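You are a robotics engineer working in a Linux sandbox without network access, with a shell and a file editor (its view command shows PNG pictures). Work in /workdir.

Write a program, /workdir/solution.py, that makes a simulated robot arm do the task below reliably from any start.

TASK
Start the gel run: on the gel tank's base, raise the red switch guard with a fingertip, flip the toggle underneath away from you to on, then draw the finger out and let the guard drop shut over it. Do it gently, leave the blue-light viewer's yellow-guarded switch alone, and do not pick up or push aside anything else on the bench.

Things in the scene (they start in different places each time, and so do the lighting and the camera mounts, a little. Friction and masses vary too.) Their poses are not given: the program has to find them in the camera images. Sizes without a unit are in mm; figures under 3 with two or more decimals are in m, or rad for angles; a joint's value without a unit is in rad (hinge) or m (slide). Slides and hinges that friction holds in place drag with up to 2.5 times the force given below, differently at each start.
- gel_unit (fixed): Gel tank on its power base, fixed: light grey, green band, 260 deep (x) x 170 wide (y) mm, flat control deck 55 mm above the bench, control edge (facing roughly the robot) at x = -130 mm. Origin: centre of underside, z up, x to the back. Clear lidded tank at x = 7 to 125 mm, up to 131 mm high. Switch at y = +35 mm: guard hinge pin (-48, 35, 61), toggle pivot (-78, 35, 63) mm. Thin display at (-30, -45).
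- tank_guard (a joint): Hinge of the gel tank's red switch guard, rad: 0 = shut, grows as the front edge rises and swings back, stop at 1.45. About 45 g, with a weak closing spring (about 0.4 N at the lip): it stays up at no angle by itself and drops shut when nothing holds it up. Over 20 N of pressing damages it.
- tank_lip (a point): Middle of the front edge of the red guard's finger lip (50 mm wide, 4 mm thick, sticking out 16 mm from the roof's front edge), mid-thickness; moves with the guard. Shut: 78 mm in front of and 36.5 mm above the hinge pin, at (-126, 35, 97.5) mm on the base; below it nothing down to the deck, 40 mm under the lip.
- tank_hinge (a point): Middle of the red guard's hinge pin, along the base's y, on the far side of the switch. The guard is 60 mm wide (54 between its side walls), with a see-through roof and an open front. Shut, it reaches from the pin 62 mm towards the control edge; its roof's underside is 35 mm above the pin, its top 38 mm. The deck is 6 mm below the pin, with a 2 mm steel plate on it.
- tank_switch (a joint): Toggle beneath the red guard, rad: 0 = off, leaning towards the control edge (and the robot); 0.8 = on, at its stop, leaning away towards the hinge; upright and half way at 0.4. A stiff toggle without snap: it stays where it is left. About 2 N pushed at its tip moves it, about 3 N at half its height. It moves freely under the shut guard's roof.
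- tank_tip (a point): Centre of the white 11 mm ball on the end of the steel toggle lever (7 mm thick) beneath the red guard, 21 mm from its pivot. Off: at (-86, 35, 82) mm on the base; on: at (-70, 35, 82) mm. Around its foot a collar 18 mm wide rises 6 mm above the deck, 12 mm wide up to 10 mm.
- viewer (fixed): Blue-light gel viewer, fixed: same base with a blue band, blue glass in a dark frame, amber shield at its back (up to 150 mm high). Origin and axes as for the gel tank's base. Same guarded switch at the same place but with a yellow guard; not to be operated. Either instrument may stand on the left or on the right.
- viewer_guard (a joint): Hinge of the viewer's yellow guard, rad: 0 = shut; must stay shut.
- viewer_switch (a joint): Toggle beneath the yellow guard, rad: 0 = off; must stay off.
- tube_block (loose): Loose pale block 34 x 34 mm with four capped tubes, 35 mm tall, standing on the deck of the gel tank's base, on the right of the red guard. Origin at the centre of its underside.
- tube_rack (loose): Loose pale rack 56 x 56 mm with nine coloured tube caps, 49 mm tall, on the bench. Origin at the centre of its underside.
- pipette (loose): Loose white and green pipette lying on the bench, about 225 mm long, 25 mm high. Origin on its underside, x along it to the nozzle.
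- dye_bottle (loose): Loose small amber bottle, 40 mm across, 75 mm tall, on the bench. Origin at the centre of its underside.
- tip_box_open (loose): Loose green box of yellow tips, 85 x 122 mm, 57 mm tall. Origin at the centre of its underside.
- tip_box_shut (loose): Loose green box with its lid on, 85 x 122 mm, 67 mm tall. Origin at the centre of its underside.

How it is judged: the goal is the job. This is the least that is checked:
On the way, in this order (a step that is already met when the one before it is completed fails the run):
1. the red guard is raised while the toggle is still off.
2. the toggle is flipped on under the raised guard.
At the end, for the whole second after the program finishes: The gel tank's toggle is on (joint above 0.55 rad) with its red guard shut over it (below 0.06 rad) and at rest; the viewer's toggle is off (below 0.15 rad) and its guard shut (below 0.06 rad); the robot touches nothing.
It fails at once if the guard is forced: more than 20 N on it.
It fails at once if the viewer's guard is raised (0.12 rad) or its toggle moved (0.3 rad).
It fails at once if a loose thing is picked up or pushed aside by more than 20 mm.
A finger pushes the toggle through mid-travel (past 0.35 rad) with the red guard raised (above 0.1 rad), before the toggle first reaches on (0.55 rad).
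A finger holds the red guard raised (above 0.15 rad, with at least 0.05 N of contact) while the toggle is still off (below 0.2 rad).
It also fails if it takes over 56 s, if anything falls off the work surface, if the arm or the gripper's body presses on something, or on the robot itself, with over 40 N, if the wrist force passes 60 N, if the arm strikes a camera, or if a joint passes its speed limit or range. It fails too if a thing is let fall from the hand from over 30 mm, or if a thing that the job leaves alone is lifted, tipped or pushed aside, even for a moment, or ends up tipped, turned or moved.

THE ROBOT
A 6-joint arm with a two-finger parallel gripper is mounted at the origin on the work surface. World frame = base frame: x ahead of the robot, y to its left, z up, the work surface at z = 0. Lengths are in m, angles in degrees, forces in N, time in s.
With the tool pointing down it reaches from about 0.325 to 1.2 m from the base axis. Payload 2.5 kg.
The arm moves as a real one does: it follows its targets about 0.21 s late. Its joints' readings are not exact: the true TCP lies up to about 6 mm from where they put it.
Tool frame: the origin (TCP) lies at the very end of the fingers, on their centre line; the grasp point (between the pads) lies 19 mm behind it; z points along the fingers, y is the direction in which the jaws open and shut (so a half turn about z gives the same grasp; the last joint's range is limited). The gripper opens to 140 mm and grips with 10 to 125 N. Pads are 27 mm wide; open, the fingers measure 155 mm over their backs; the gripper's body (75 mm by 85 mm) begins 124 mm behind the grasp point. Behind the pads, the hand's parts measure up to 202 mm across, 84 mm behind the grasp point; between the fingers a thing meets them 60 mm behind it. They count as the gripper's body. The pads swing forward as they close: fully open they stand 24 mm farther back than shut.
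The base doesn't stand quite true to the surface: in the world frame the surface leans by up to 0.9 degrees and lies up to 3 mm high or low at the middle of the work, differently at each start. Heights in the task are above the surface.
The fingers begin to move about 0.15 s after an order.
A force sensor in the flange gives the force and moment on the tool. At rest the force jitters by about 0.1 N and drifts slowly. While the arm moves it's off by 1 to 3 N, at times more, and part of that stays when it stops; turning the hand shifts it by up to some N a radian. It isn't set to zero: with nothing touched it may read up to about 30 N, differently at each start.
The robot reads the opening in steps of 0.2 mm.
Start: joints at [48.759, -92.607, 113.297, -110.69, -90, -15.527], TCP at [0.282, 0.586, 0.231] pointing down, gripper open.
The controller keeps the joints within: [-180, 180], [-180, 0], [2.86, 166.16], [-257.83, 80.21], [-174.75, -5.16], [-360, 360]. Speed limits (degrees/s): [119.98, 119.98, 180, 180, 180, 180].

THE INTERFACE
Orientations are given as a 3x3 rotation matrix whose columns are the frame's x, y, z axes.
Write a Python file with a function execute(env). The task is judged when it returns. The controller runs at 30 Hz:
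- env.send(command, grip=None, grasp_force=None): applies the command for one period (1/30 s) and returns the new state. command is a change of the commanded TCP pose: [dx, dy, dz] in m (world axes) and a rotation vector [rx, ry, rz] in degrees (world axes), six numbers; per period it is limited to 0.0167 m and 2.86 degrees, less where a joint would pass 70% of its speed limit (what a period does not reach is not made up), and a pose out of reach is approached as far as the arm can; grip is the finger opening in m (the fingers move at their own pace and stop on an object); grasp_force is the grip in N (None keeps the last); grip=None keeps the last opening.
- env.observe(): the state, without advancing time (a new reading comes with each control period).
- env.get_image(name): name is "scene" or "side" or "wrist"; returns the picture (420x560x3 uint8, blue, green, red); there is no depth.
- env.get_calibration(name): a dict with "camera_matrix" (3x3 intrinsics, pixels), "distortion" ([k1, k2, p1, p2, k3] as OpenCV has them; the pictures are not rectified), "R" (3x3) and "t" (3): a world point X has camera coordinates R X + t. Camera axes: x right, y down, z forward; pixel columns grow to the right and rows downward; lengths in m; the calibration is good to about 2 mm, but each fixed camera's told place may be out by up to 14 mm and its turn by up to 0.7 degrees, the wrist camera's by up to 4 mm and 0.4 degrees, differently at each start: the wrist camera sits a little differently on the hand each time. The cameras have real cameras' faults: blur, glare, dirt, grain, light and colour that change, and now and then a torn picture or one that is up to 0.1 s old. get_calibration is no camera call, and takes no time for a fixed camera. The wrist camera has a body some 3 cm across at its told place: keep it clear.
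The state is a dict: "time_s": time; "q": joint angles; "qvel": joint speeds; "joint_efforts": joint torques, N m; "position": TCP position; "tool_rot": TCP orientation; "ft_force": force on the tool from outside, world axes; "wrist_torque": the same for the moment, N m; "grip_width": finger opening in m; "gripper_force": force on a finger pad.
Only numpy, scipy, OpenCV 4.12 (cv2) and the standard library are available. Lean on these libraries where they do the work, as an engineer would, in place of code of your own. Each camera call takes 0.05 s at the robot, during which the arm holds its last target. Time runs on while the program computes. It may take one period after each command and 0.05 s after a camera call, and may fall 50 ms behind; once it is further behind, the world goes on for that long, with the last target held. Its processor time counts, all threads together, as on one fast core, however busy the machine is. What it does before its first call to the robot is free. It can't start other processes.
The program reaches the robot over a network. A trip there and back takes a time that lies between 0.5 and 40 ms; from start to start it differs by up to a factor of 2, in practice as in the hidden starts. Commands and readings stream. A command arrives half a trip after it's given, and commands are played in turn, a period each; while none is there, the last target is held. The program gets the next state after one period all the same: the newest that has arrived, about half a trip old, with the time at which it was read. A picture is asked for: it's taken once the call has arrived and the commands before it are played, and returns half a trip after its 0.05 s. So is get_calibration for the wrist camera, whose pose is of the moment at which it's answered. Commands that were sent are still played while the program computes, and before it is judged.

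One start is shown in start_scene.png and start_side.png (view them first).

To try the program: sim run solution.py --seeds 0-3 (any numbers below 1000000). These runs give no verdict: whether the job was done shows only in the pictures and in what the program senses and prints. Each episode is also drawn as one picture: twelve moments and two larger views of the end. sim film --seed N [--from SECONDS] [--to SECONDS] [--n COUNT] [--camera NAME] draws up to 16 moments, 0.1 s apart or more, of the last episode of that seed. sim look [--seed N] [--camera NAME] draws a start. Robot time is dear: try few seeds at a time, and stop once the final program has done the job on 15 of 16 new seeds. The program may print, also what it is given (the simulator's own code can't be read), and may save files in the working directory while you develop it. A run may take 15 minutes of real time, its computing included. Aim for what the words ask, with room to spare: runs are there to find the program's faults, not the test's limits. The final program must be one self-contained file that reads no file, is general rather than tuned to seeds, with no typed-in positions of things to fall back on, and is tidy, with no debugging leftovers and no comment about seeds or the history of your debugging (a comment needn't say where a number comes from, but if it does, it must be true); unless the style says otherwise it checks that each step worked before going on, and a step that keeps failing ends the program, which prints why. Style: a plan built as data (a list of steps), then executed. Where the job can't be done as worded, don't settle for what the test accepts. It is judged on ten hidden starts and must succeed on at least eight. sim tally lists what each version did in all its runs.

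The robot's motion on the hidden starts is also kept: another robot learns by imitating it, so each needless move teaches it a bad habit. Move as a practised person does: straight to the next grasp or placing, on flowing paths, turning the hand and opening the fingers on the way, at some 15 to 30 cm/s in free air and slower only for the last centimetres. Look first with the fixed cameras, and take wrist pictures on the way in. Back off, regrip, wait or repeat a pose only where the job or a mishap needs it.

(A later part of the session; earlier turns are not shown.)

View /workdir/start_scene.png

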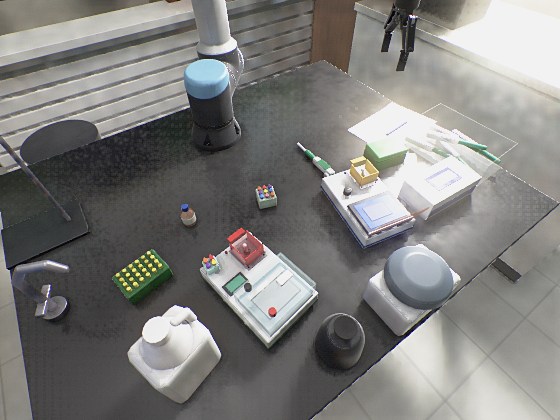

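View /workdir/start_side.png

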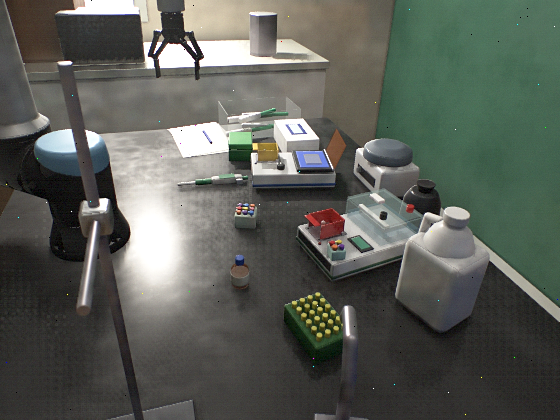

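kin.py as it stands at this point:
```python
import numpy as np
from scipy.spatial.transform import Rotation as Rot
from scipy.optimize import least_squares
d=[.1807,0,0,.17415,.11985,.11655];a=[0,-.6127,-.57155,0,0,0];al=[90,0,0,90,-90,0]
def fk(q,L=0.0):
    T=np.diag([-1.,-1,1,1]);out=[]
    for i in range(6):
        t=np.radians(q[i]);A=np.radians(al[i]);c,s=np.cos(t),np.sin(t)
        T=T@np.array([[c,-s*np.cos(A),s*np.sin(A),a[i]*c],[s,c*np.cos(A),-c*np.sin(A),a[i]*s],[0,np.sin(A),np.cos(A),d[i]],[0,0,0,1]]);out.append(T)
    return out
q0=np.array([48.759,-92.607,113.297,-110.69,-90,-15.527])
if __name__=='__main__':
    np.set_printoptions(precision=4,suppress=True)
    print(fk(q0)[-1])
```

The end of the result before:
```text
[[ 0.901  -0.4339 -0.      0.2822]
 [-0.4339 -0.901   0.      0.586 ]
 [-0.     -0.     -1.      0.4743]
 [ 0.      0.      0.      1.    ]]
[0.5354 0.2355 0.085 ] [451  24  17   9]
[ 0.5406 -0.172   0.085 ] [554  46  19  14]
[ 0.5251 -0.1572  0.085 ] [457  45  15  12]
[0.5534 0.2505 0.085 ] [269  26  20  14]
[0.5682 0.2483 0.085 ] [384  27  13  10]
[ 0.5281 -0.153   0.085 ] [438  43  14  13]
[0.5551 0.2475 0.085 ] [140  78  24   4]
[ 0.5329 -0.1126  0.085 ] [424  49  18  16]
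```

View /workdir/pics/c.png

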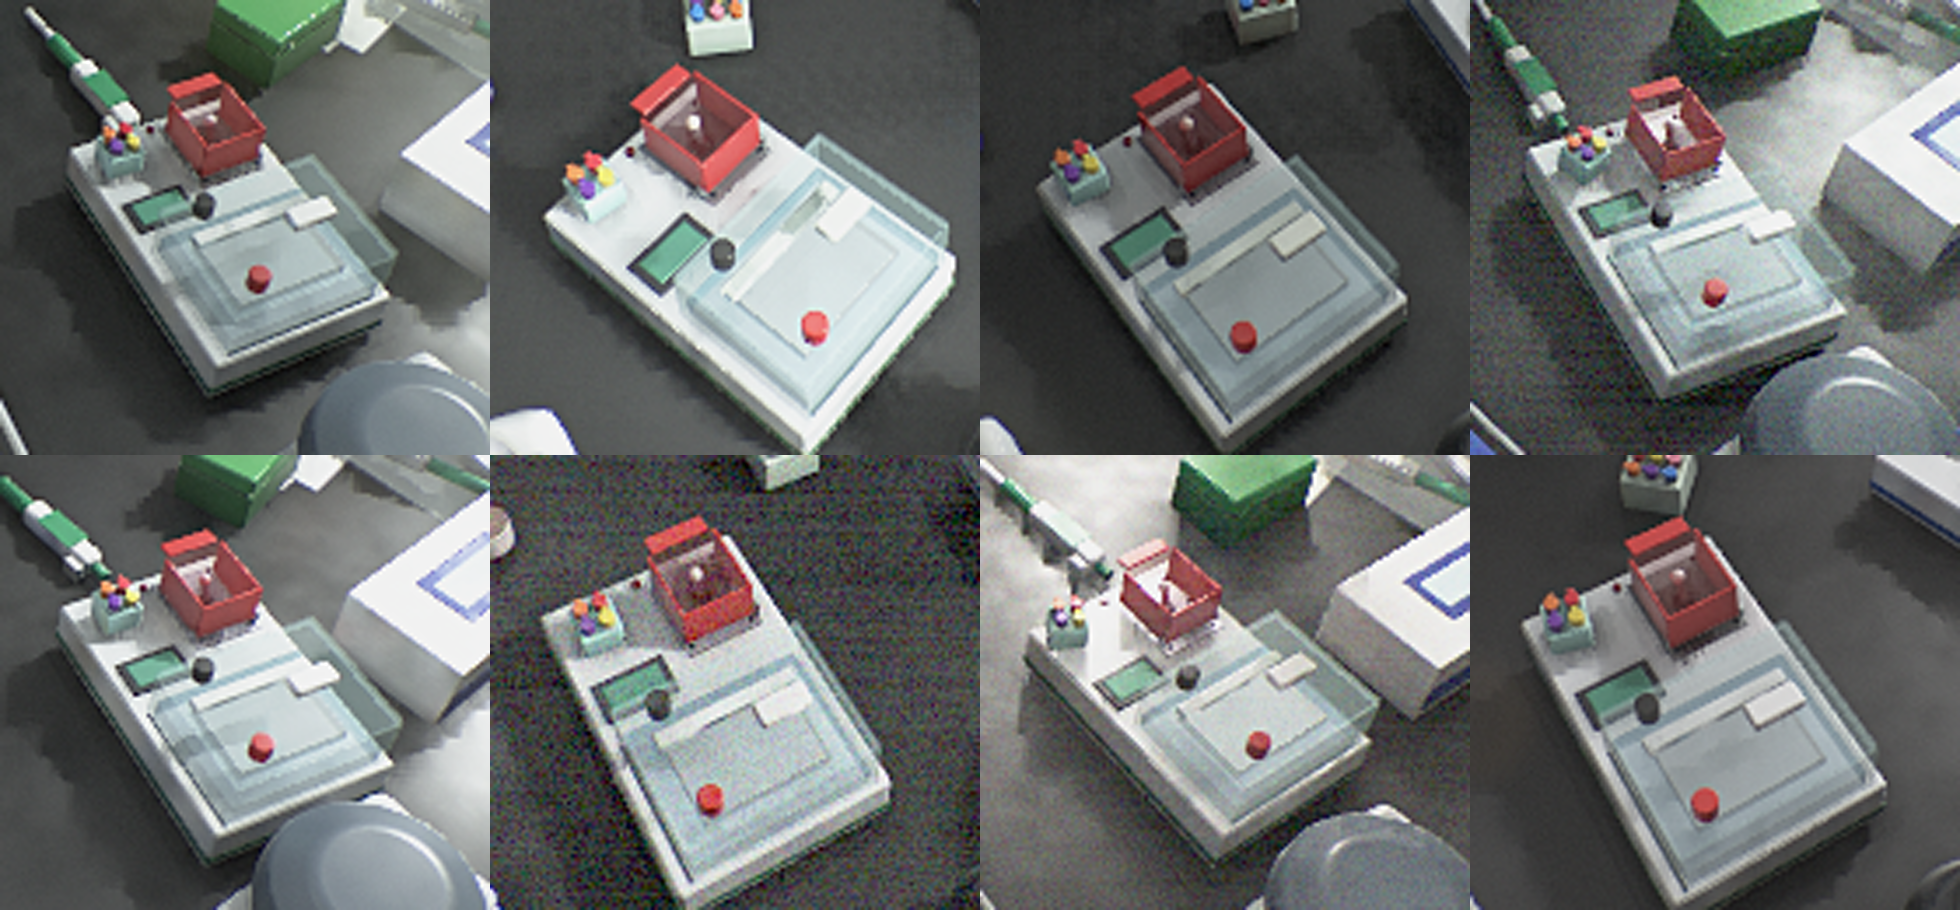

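```bash
cd /workdir; cat > ik.py <<'E'
from kin import *
np.set_printoptions(precision=3,suppress=True)
def tool(yaw,ph):
    ph=np.radians(ph);z=np.array([np.cos(ph),0,-np.sin(ph)]);x=np.array([np.sin(ph),0,np.cos(ph)])
    return Rot.from_euler('z',yaw,degrees=True).as_matrix()@np.c_[x,np.cross(z,x),z]
Rz=Rot.from_matrix(fk(q0)[-1][:3,:3].T@np.array([[.4339,.901,0],[.901,-.4339,0],[0,0,-1]])).as_matrix()
def ik(p,R,q):
    def f(q):
        T=fk(q)[-1];return np.r_[T[:3,3]+.243*T[:3,2]-p,Rot.from_matrix(T[:3,:3]@Rz@R.T).as_rotvec()*.3]
    return least_squares(f,q).x
for ph in (50,60,70):
  for p,yaw in (((.43,-.11,.09),-25),((.43,-.11,.09),20),((.43,-.11,.16),-10),((.40,0,.18),0),((.46,.24,.09),25),((.46,.24,.09),-15)):
    q=ik(np.array(p),tool(yaw,ph),q0);F=fk(q);print(ph,p,yaw,q.round(0),F[3][:3,3],F[4][:3,3])
E
python3 ik.py
mkdir -p w; cat > probe2.py <<'E'
import numpy as np, cv2, pickle, os
from scipy.spatial.transform import Rotation as Rot
def tool(yaw,ph):
    ph=np.radians(ph);z=np.array([np.cos(ph),0,-np.sin(ph)]);x=np.array([np.sin(ph),0,np.cos(ph)])
    return Rot.from_euler('z',yaw,degrees=True)*Rot.from_matrix(np.c_[x,np.cross(z,x),z])
def execute(env):
    s=env.observe();d={'w':[],'log':[]}
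    for n in ('scene','side','wrist'): d[n]=(env.get_image(n),env.get_calibration(n))
    im,c=d['scene'];f=cv2.GaussianBlur(im,(0,0),1).astype(float)
    red=(f[...,2]-np.maximum(f[...,0],f[...,1]))/(f[...,2]+20)
    m=(red>.25).astype(np.uint8);m[:130]=0
    n,l,st,ce=cv2.connectedComponentsWithStats(m);k=1+np.argmax(st[1:,4])
    u=cv2.undistortPoints(ce[k][None,None],c['camera_matrix'],c['distortion'])[0,0]
    o=-c['R'].T@c['t'];r=c['R'].T@np.r_[u,1];g=o+r*(.085-o[2])/r[2]
    P=[s['position'].copy(),Rot.from_matrix(s['tool_rot'])]
    def go(p,R,T):
        p0,R0=P;rv=(R*R0.inv()).as_rotvec(degrees=True);N=int(T*30);pr=0
        for i in range(1,N+1):
            t=i/N;u=t*t*(3-2*t)
            s=env.send(np.r_[(p-p0)*(u-pr),rv*(u-pr)],grip=0.0,grasp_force=20);pr=u
            d['log'].append((p0+(p-p0)*u,s))
        P[:]=p,R
        for i in range(12): s=env.send(np.zeros(6));d['log'].append((p,s))
        d['w'].append((env.get_image('wrist'),env.get_calibration('wrist'),s))
    R=tool(0,62)
    go(g+[-.10,0,.075],R,3.3)
    go(g+[-.075,0,.03],R,.7)
    pickle.dump(d,open(f'/workdir/w/{g[0]:.4f}_{g[1]:.4f}.pkl','wb'))
    print(g,d['w'][-1][2])
E
sim run probe2.py --seeds 0-3; ls pics
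```

```text
50 (0.43, -0.11, 0.09) -25 [ -55. -136.  169. -159.  -71.  -24.] [0.165 0.067 0.295] [ 0.221 -0.012  0.365]
50 (0.43, -0.11, 0.09) 20 [ 176. -206.  140.   14. -105.  161.] [ 0.308 -0.196  0.438] [ 0.213 -0.189  0.365]
50 (0.43, -0.11, 0.16) -10 [ 215. -191.  142.  -10.  -63.  218.] [ 0.287 -0.01   0.496] [ 0.202 -0.07   0.435]
50 (0.4, 0, 0.18) 0 [ -90.  -46.  209. -254.  -51.  -90.] [0.174 0.12  0.457] [0.174 0.    0.457]
50 (0.46, 0.24, 0.09) 25 [  -8. -110.  163. -179.  -70.  -26.] [0.154 0.155 0.296] [0.251 0.142 0.365]
50 (0.46, 0.24, 0.09) -15 [  25.  -95.  154. -182. -114.   32.] [0.145 0.258 0.3  ] [0.237 0.3   0.365]
60 (0.43, -0.11, 0.09) -25 [ -48. -127.  162. -152.  -79.  -20.] [0.196 0.044 0.345] [ 0.267 -0.034  0.401]
60 (0.43, -0.11, 0.09) 20 [ 181. -205.  135.    9. -100.  163.] [ 0.366 -0.17   0.459] [ 0.261 -0.171  0.401]
60 (0.43, -0.11, 0.16) -10 [ -58. -139.  155. -127.  -68.  -44.] [0.194 0.017 0.428] [ 0.253 -0.079  0.471]
60 (0.4, 0, 0.18) 0 [ -52.  -17.  206. -299.  -67.  -48.] [0.151 0.089 0.451] [0.22  0.    0.491]
60 (0.46, 0.24, 0.09) 25 [  -2. -111.  156. -163.  -77.  -24.] [0.191 0.168 0.347] [0.297 0.164 0.401]
60 (0.46, 0.24, 0.09) -15 [  20. -101.  150. -165. -106.   31.] [0.184 0.25  0.35 ] [0.286 0.287 0.401]
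70 (0.43, -0.11, 0.09) -25 [ -43. -121.  155. -143.  -84.  -17.] [0.236 0.019 0.389] [ 0.319 -0.058  0.428]
70 (0.43, -0.11, 0.09) 20 [ -56. -120.  151. -126.  -71.  -75.] [ 0.247 -0.053  0.417] [ 0.314 -0.152  0.428]
70 (0.43, -0.11, 0.16) -10 [ -49.    6.  211. -323.  -78.  -37.] [ 0.233 -0.002  0.465] [ 0.309 -0.089  0.498]
70 (0.4, 0, 0.18) 0 [ -39. -139.  149. -116.  -78.  -37.] [0.187 0.072 0.485] [0.277 0.    0.518]
70 (0.46, 0.24, 0.09) 25 [   2. -108.  149. -149.  -82.  -21.] [0.235 0.184 0.39 ] [0.349 0.188 0.428]
70 (0.46, 0.24, 0.09) -15 [  15. -103.  145. -150. -100.   28.] [0.231 0.242 0.392] [0.341 0.272 0.428]
seed 0: ran (6.37 s)
  peaks (forces smoothed over 0.04 s; joint_speed as a share of its limit): {'wrist_N': 0.57, 'joint_speed': 0.14}
  printed:
    [0.54982319 0.24506904 0.085     ] {'time_s': 5.0083, 'q': array([  12.36149396, -106.24187418,  149.50414969, -160.70578764,
            -95.7692271 ,   10.95326143]), 'qvel': array([-0.01747677,  0.43727254, -0.06918531, -0.50841791, -0.12393764,
           -0.19139184]), 'joint_efforts': array([ 1.15869349e-01, -1.00992154e+01, -3.64920030e+01, -4.79961305e+00,
           -2.48027920e-01, -6.92950019e-03]), 'position': array([0.47466575, 0.24506776, 0.11527447]), 'tool_rot': array([[ 8.82970485e-01, -3.15205929e-05,  4.69428505e-01],
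           [-2.08909239e-05, -9.99999999e-01, -2.78520021e-05],
           [ 4.69428505e-01,  1.47857007e-05, -8.82970486e-01]]), 'ft_force': array([ 11.07838795,   7.19530336, -17.81327114]), 'wrist_torque': array([0.05124741, 1.13718909, 0.05019852]), 'gripper_force': 0.0, 'grip_width': 0.0}
seed 1: ran (6.37 s)
  peaks (forces smoothed over 0.04 s; joint_speed as a share of its limit): {'wrist_N': 0.63, 'joint_speed': 0.64}
  printed:
    [ 0.54083766 -0.17427704  0.085     ] {'time_s': 5.0167, 'q': array([ -60.84349895, -118.90022796,  152.29108022, -137.90498082,
            -65.79401046,  -57.715613  ]), 'qvel': array([ 0.28574802,  0.58504385,  0.26063874, -0.91614894, -0.1531078 ,
            0.29493157]), 'joint_efforts': array([-4.75393417e-01,  5.86889282e+00, -4.11292372e+01, -4.60903991e+00,
            9.91409786e-01, -3.32551673e-02]), 'position': array([ 0.46567725, -0.17425223,  0.11524824]), 'tool_rot': array([[ 8.82969117e-01,  4.15258338e-05,  4.69431078e-01],
           [-2.70425547e-05, -9.99999990e-01,  1.39325190e-04],
           [ 4.69431080e-01, -1.35714455e-04, -8.82969107e-01]]), 'ft_force': array([ -4.58411611, -12.50883812,  -6.11918235]), 'wrist_torque': array([ 0.09435998,  1.18774602, -0.23018341]), 'gripper_force': 0.0, 'grip_width': 0.0}
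seed 2: ran (6.37 s)
  peaks (forces smoothed over 0.04 s; joint_speed as a share of its limit): {'wrist_N': 0.57, 'joint_speed': 0.14}
  printed:
    [0.53468059 0.23550829 0.085     ] {'time_s': 5.0167, 'q': array([  11.3093353 , -108.98232378,  151.05544217, -159.61009934,
            -95.28216148,   10.01429432]), 'qvel': array([-0.0975118 ,  0.58475427,  0.21363321, -0.50730529,  0.02639678,
           -0.08776747]), 'joint_efforts': array([ 1.40094100e-01, -6.12384603e+00, -3.69972105e+01, -4.77864645e+00,
           -2.44826376e-01, -1.75959152e-03]), 'position': array([0.4595174 , 0.23550688, 0.1152999 ]), 'tool_rot': array([[ 8.82947112e-01, -1.07871729e-06,  4.69472468e-01],
           [-4.34216758e-06, -1.00000000e+00,  5.86868714e-06],
           [ 4.69472468e-01, -7.22026849e-06, -8.82947112e-01]]), 'ft_force': array([ -2.24526809,  -4.99893631, -17.93556792]), 'wrist_torque': array([ 0.31193999,  1.01333216, -0.00274796]), 'gripper_force': 0.0, 'grip_width': 0.0}
seed 3: ran (6.37 s)
  peaks (forces smoothed over 0.04 s; joint_speed as a share of its limit): {'wrist_N': 0.63, 'joint_speed': 0.65}
  printed:
    [ 0.52557042 -0.15768535  0.085     ] {'time_s': 5.0167, 'q': array([ -61.94404154, -123.46434536,  153.75452252, -134.3215717 ,
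            -65.52247154,  -58.884848  ]), 'qvel': array([ 0.38579209,  0.64150795,  0.06542157, -0.93677598, -0.12196604,
            0.53091678]), 'joint_efforts': array([ 4.20522215e-02,  1.07866857e+01, -4.21033132e+01, -4.56486362e+00,
            9.01047907e-01, -4.26732286e-02]), 'position': array([ 0.45041533, -0.15766036,  0.11524015]), 'tool_rot': array([[ 8.82968511e-01,  2.07363675e-05,  4.69432218e-01],
           [-5.30565083e-05, -9.99999988e-01,  1.43968801e-04],
           [ 4.69432216e-01, -1.52026352e-04, -8.82968500e-01]]), 'ft_force': array([ 5.36488754, -1.49202048,  0.65023025]), 'wrist_torque': array([ 0.00266073,  1.05402312, -0.00473158]), 'gripper_force': 0.0, 'grip_width': 0.0}
seed 0 drawn, picture: /workdir/pics/film_12_0.png
seed 1 drawn, picture: /workdir/pics/film_12_1.png
seed 2 drawn, picture: /workdir/pics/film_12_2.png
seed 3 drawn, picture: /workdir/pics/film_12_3.png
4 run
c.png
film_12_0.png
film_12_1.png
film_12_2.png
film_12_3.png
look_1.png
look_2.png
m_scene.png
m_side.png
```

```bash
cd /workdir; cat > m3.py <<'E'
import pickle,glob,numpy as np,cv2
D=[pickle.load(open(f,'rb')) for f in sorted(glob.glob('w/*'))]
cv2.imwrite('pics/c.png',np.vstack([np.hstack([d['w'][0][0],d['w'][1][0],d['wrist'][0]]) for d in D]))
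cv2.imwrite('pics/c2.png',np.vstack([np.hstack([cv2.resize(d['w'][1][0][60:320,110:390],None,fx=3,fy=3,interpolation=cv2.INTER_CUBIC) for d in D[i:i+2]]) for i in (0,2)]))
E
python3 m3.py
```

View /workdir/pics/c.png

View /workdir/pics/c2.png

View /workdir/pics/film_12_1.png

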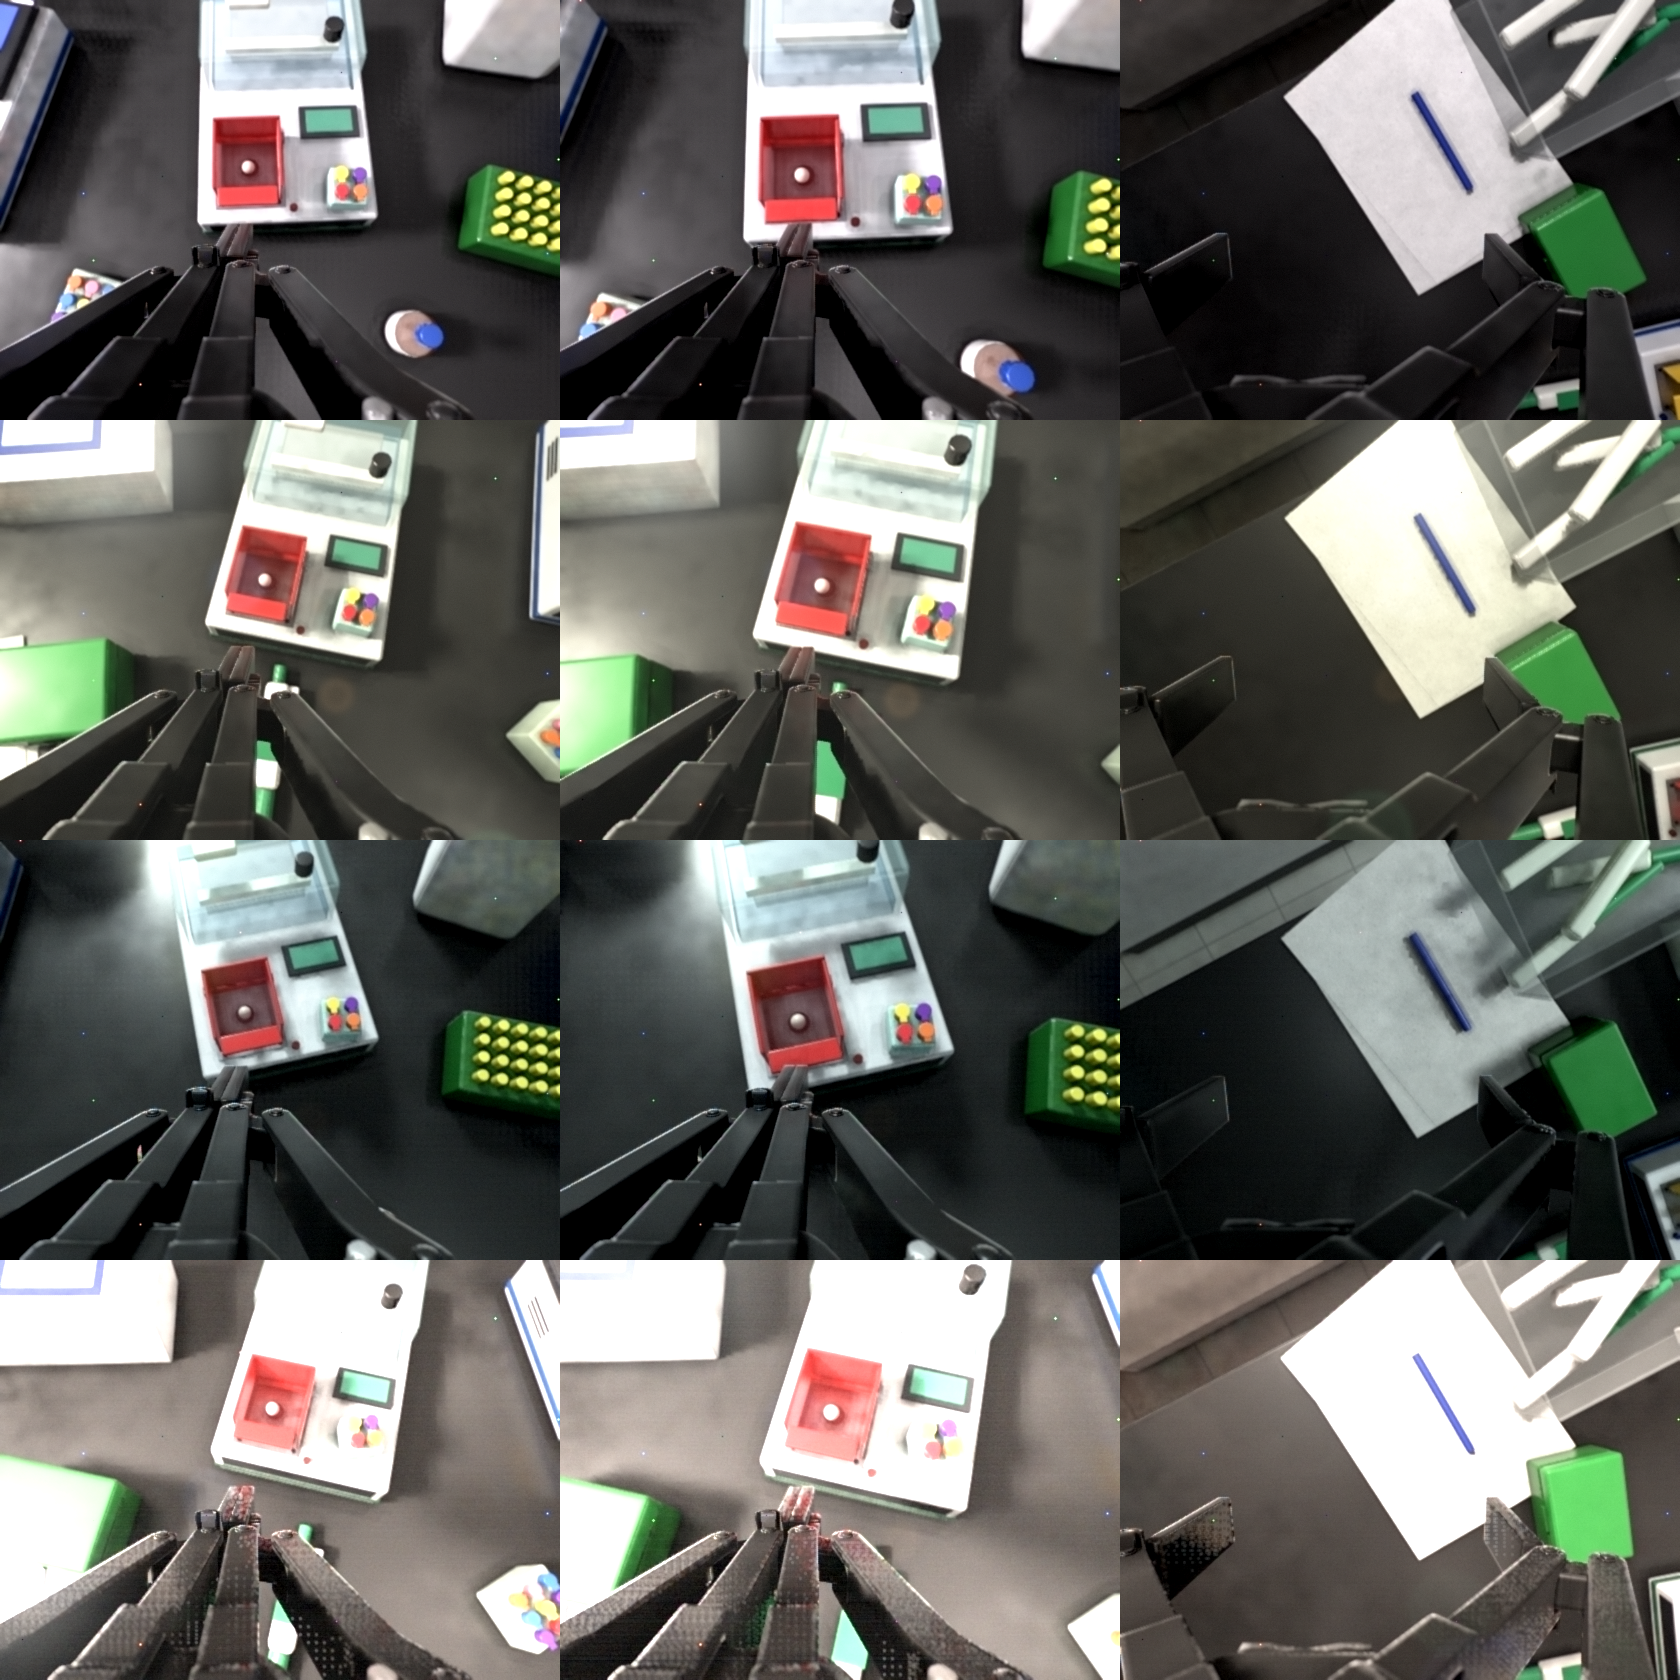

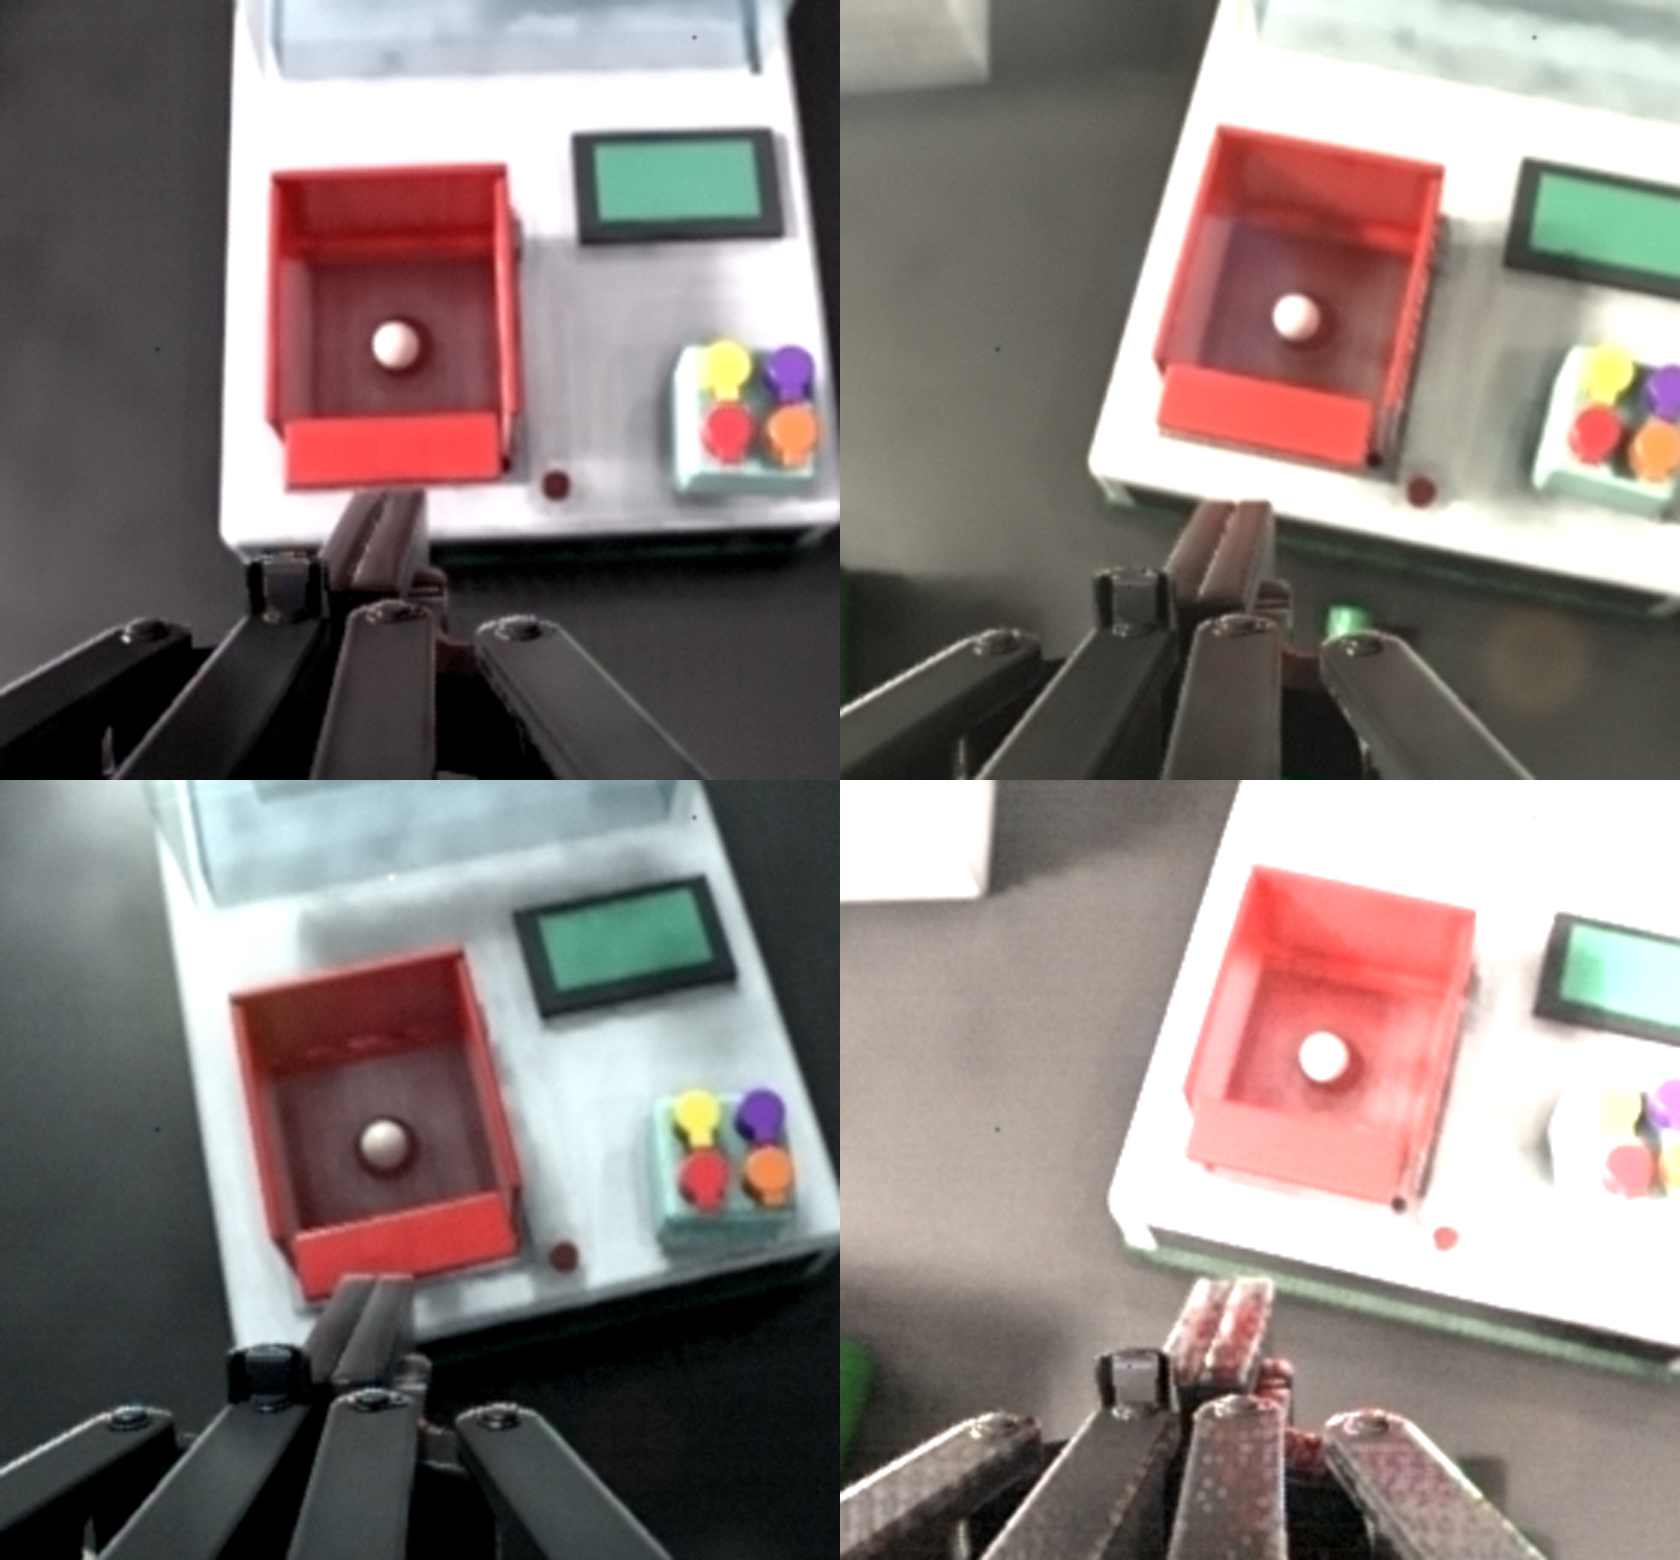

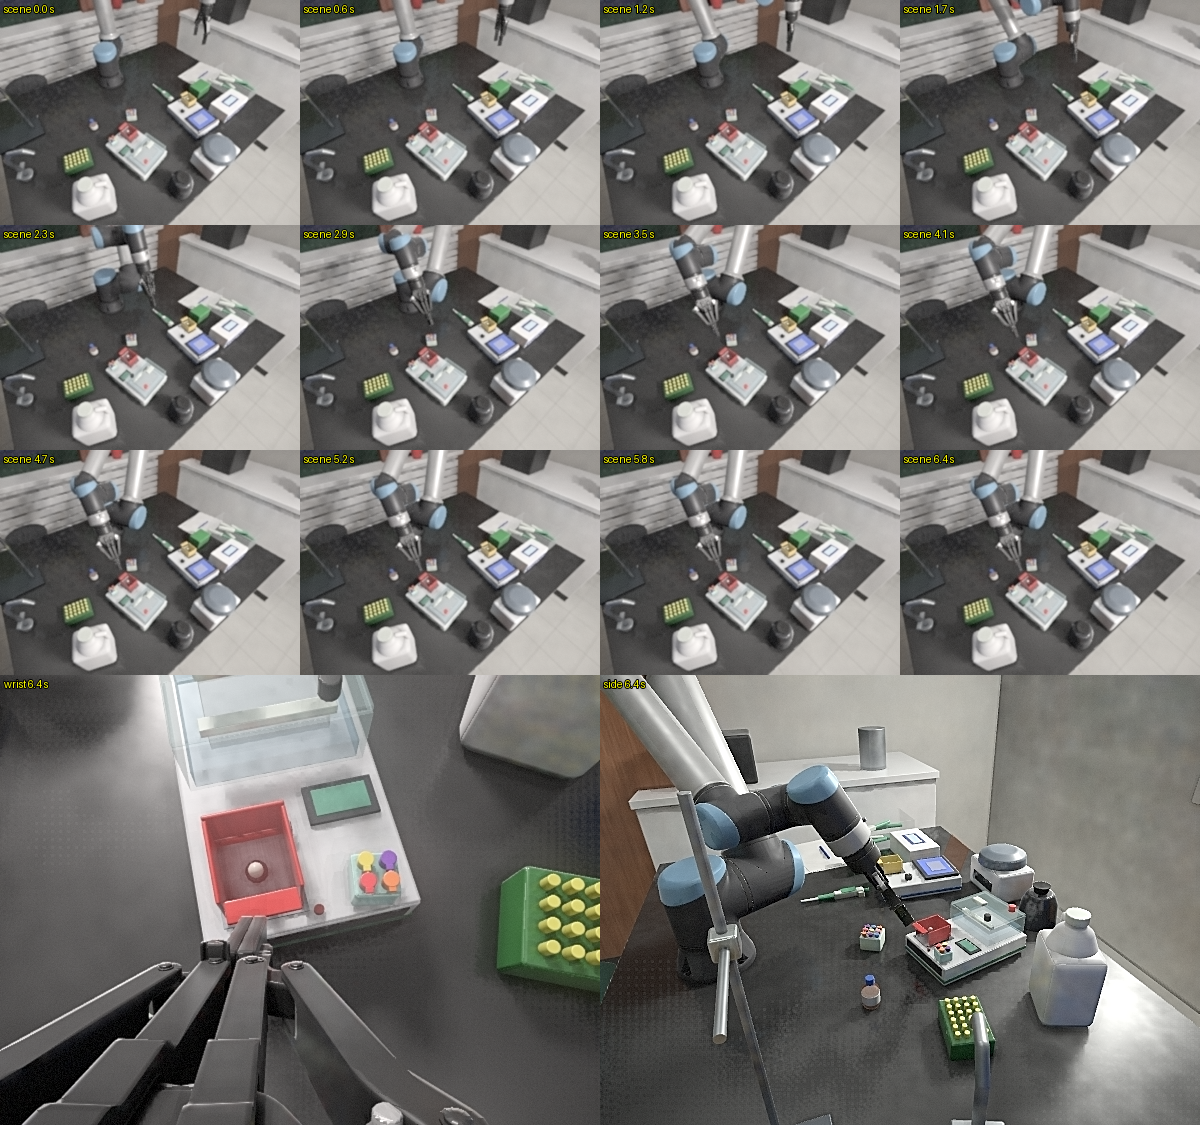

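```bash
cd /workdir; cat > v0.py <<'E'
import pickle,glob,numpy as np,cv2
from scipy.optimize import least_squares
np.set_printoptions(precision=4,suppress=True)
D=[pickle.load(open(f,'rb')) for f in sorted(glob.glob('w/*'))]
def Rz(a): return np.array([[np.cos(a),-np.sin(a),0],[np.sin(a),np.cos(a),0],[0,0,1]])
def proj(c,X): return cv2.projectPoints(X,cv2.Rodrigues(c['R'])[0],c['t'],c['camera_matrix'],c['distortion'])[0][:,0]
# hand-picked corners in the first close picture, 3x crop
M=np.array([[-48,65,99],[-48,5,99],[-126,60,99.5],[-126,10,99.5],[-86,35,82],[-110,60,99.5],[-110,10,99.5]])/1e3
pix={0:[(271,170),(505,164),(286,487),(503,478),(397,345),(286,420),(499,412)],2:[(231,215),(464,167),(304,521),(519,470),(385,363),(294,458),(503,410)]}
out=[]
for k,p in pix.items():
    im,c,s=D[k]['w'][1];uv=(np.array(p)+.5)/3-.5+[110,60]
    r=least_squares(lambda x:(proj(c,M@Rz(x[3]).T+x[:3])-uv).ravel(),[.6,-.2,0,0]);print(r.x,r.fun.round(1))
    x=r.x
    print('tip nominal',proj(c,s['position']+np.array([[.0135,.0075,0],[.0135,-.0075,0]])@s['tool_rot'].T))
    for z in(.056,.099):
        gx,gy=np.meshgrid(np.arange(20,-150,-.25),np.arange(100,-100,-.25),indexing='ij')
        X=np.c_[gx.ravel()/1e3,gy.ravel()/1e3,np.full(gx.size,z)]
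        m=proj(c,X@Rz(x[3]).T+x[:3]).reshape(*gx.shape,2).astype(np.float32)
        o=cv2.remap(im,m,None,cv2.INTER_CUBIC)
        o[::40,::4]=(255,0,0);o[::4,::40]=(255,0,0);out.append(o)
cv2.imwrite('pics/c.png',np.vstack([np.hstack(out[:2]),np.hstack(out[2:])]))
E
python3 v0.py
```

View /workdir/pics/c.png

```text
[ 0.5965 -0.1859  0.0012  0.044 ] [-1.5  2.6  2.2  1.2 -1.4 -0.4  0.7 -0.6  0.3 -0.5 -1.1 -0.8  1.  -1.2]
tip nominal [[251.3038 221.8704]
 [226.8567 221.8733]]
[ 0.612  -0.1828 -0.0009  0.2284] [-1.2  1.8  1.3  1.  -0.3 -0.1  0.6  0.6  0.2 -0.5 -1.1 -1.4  0.6 -1.2]
tip nominal [[251.3014 221.8627]
 [226.8535 221.8659]]
```

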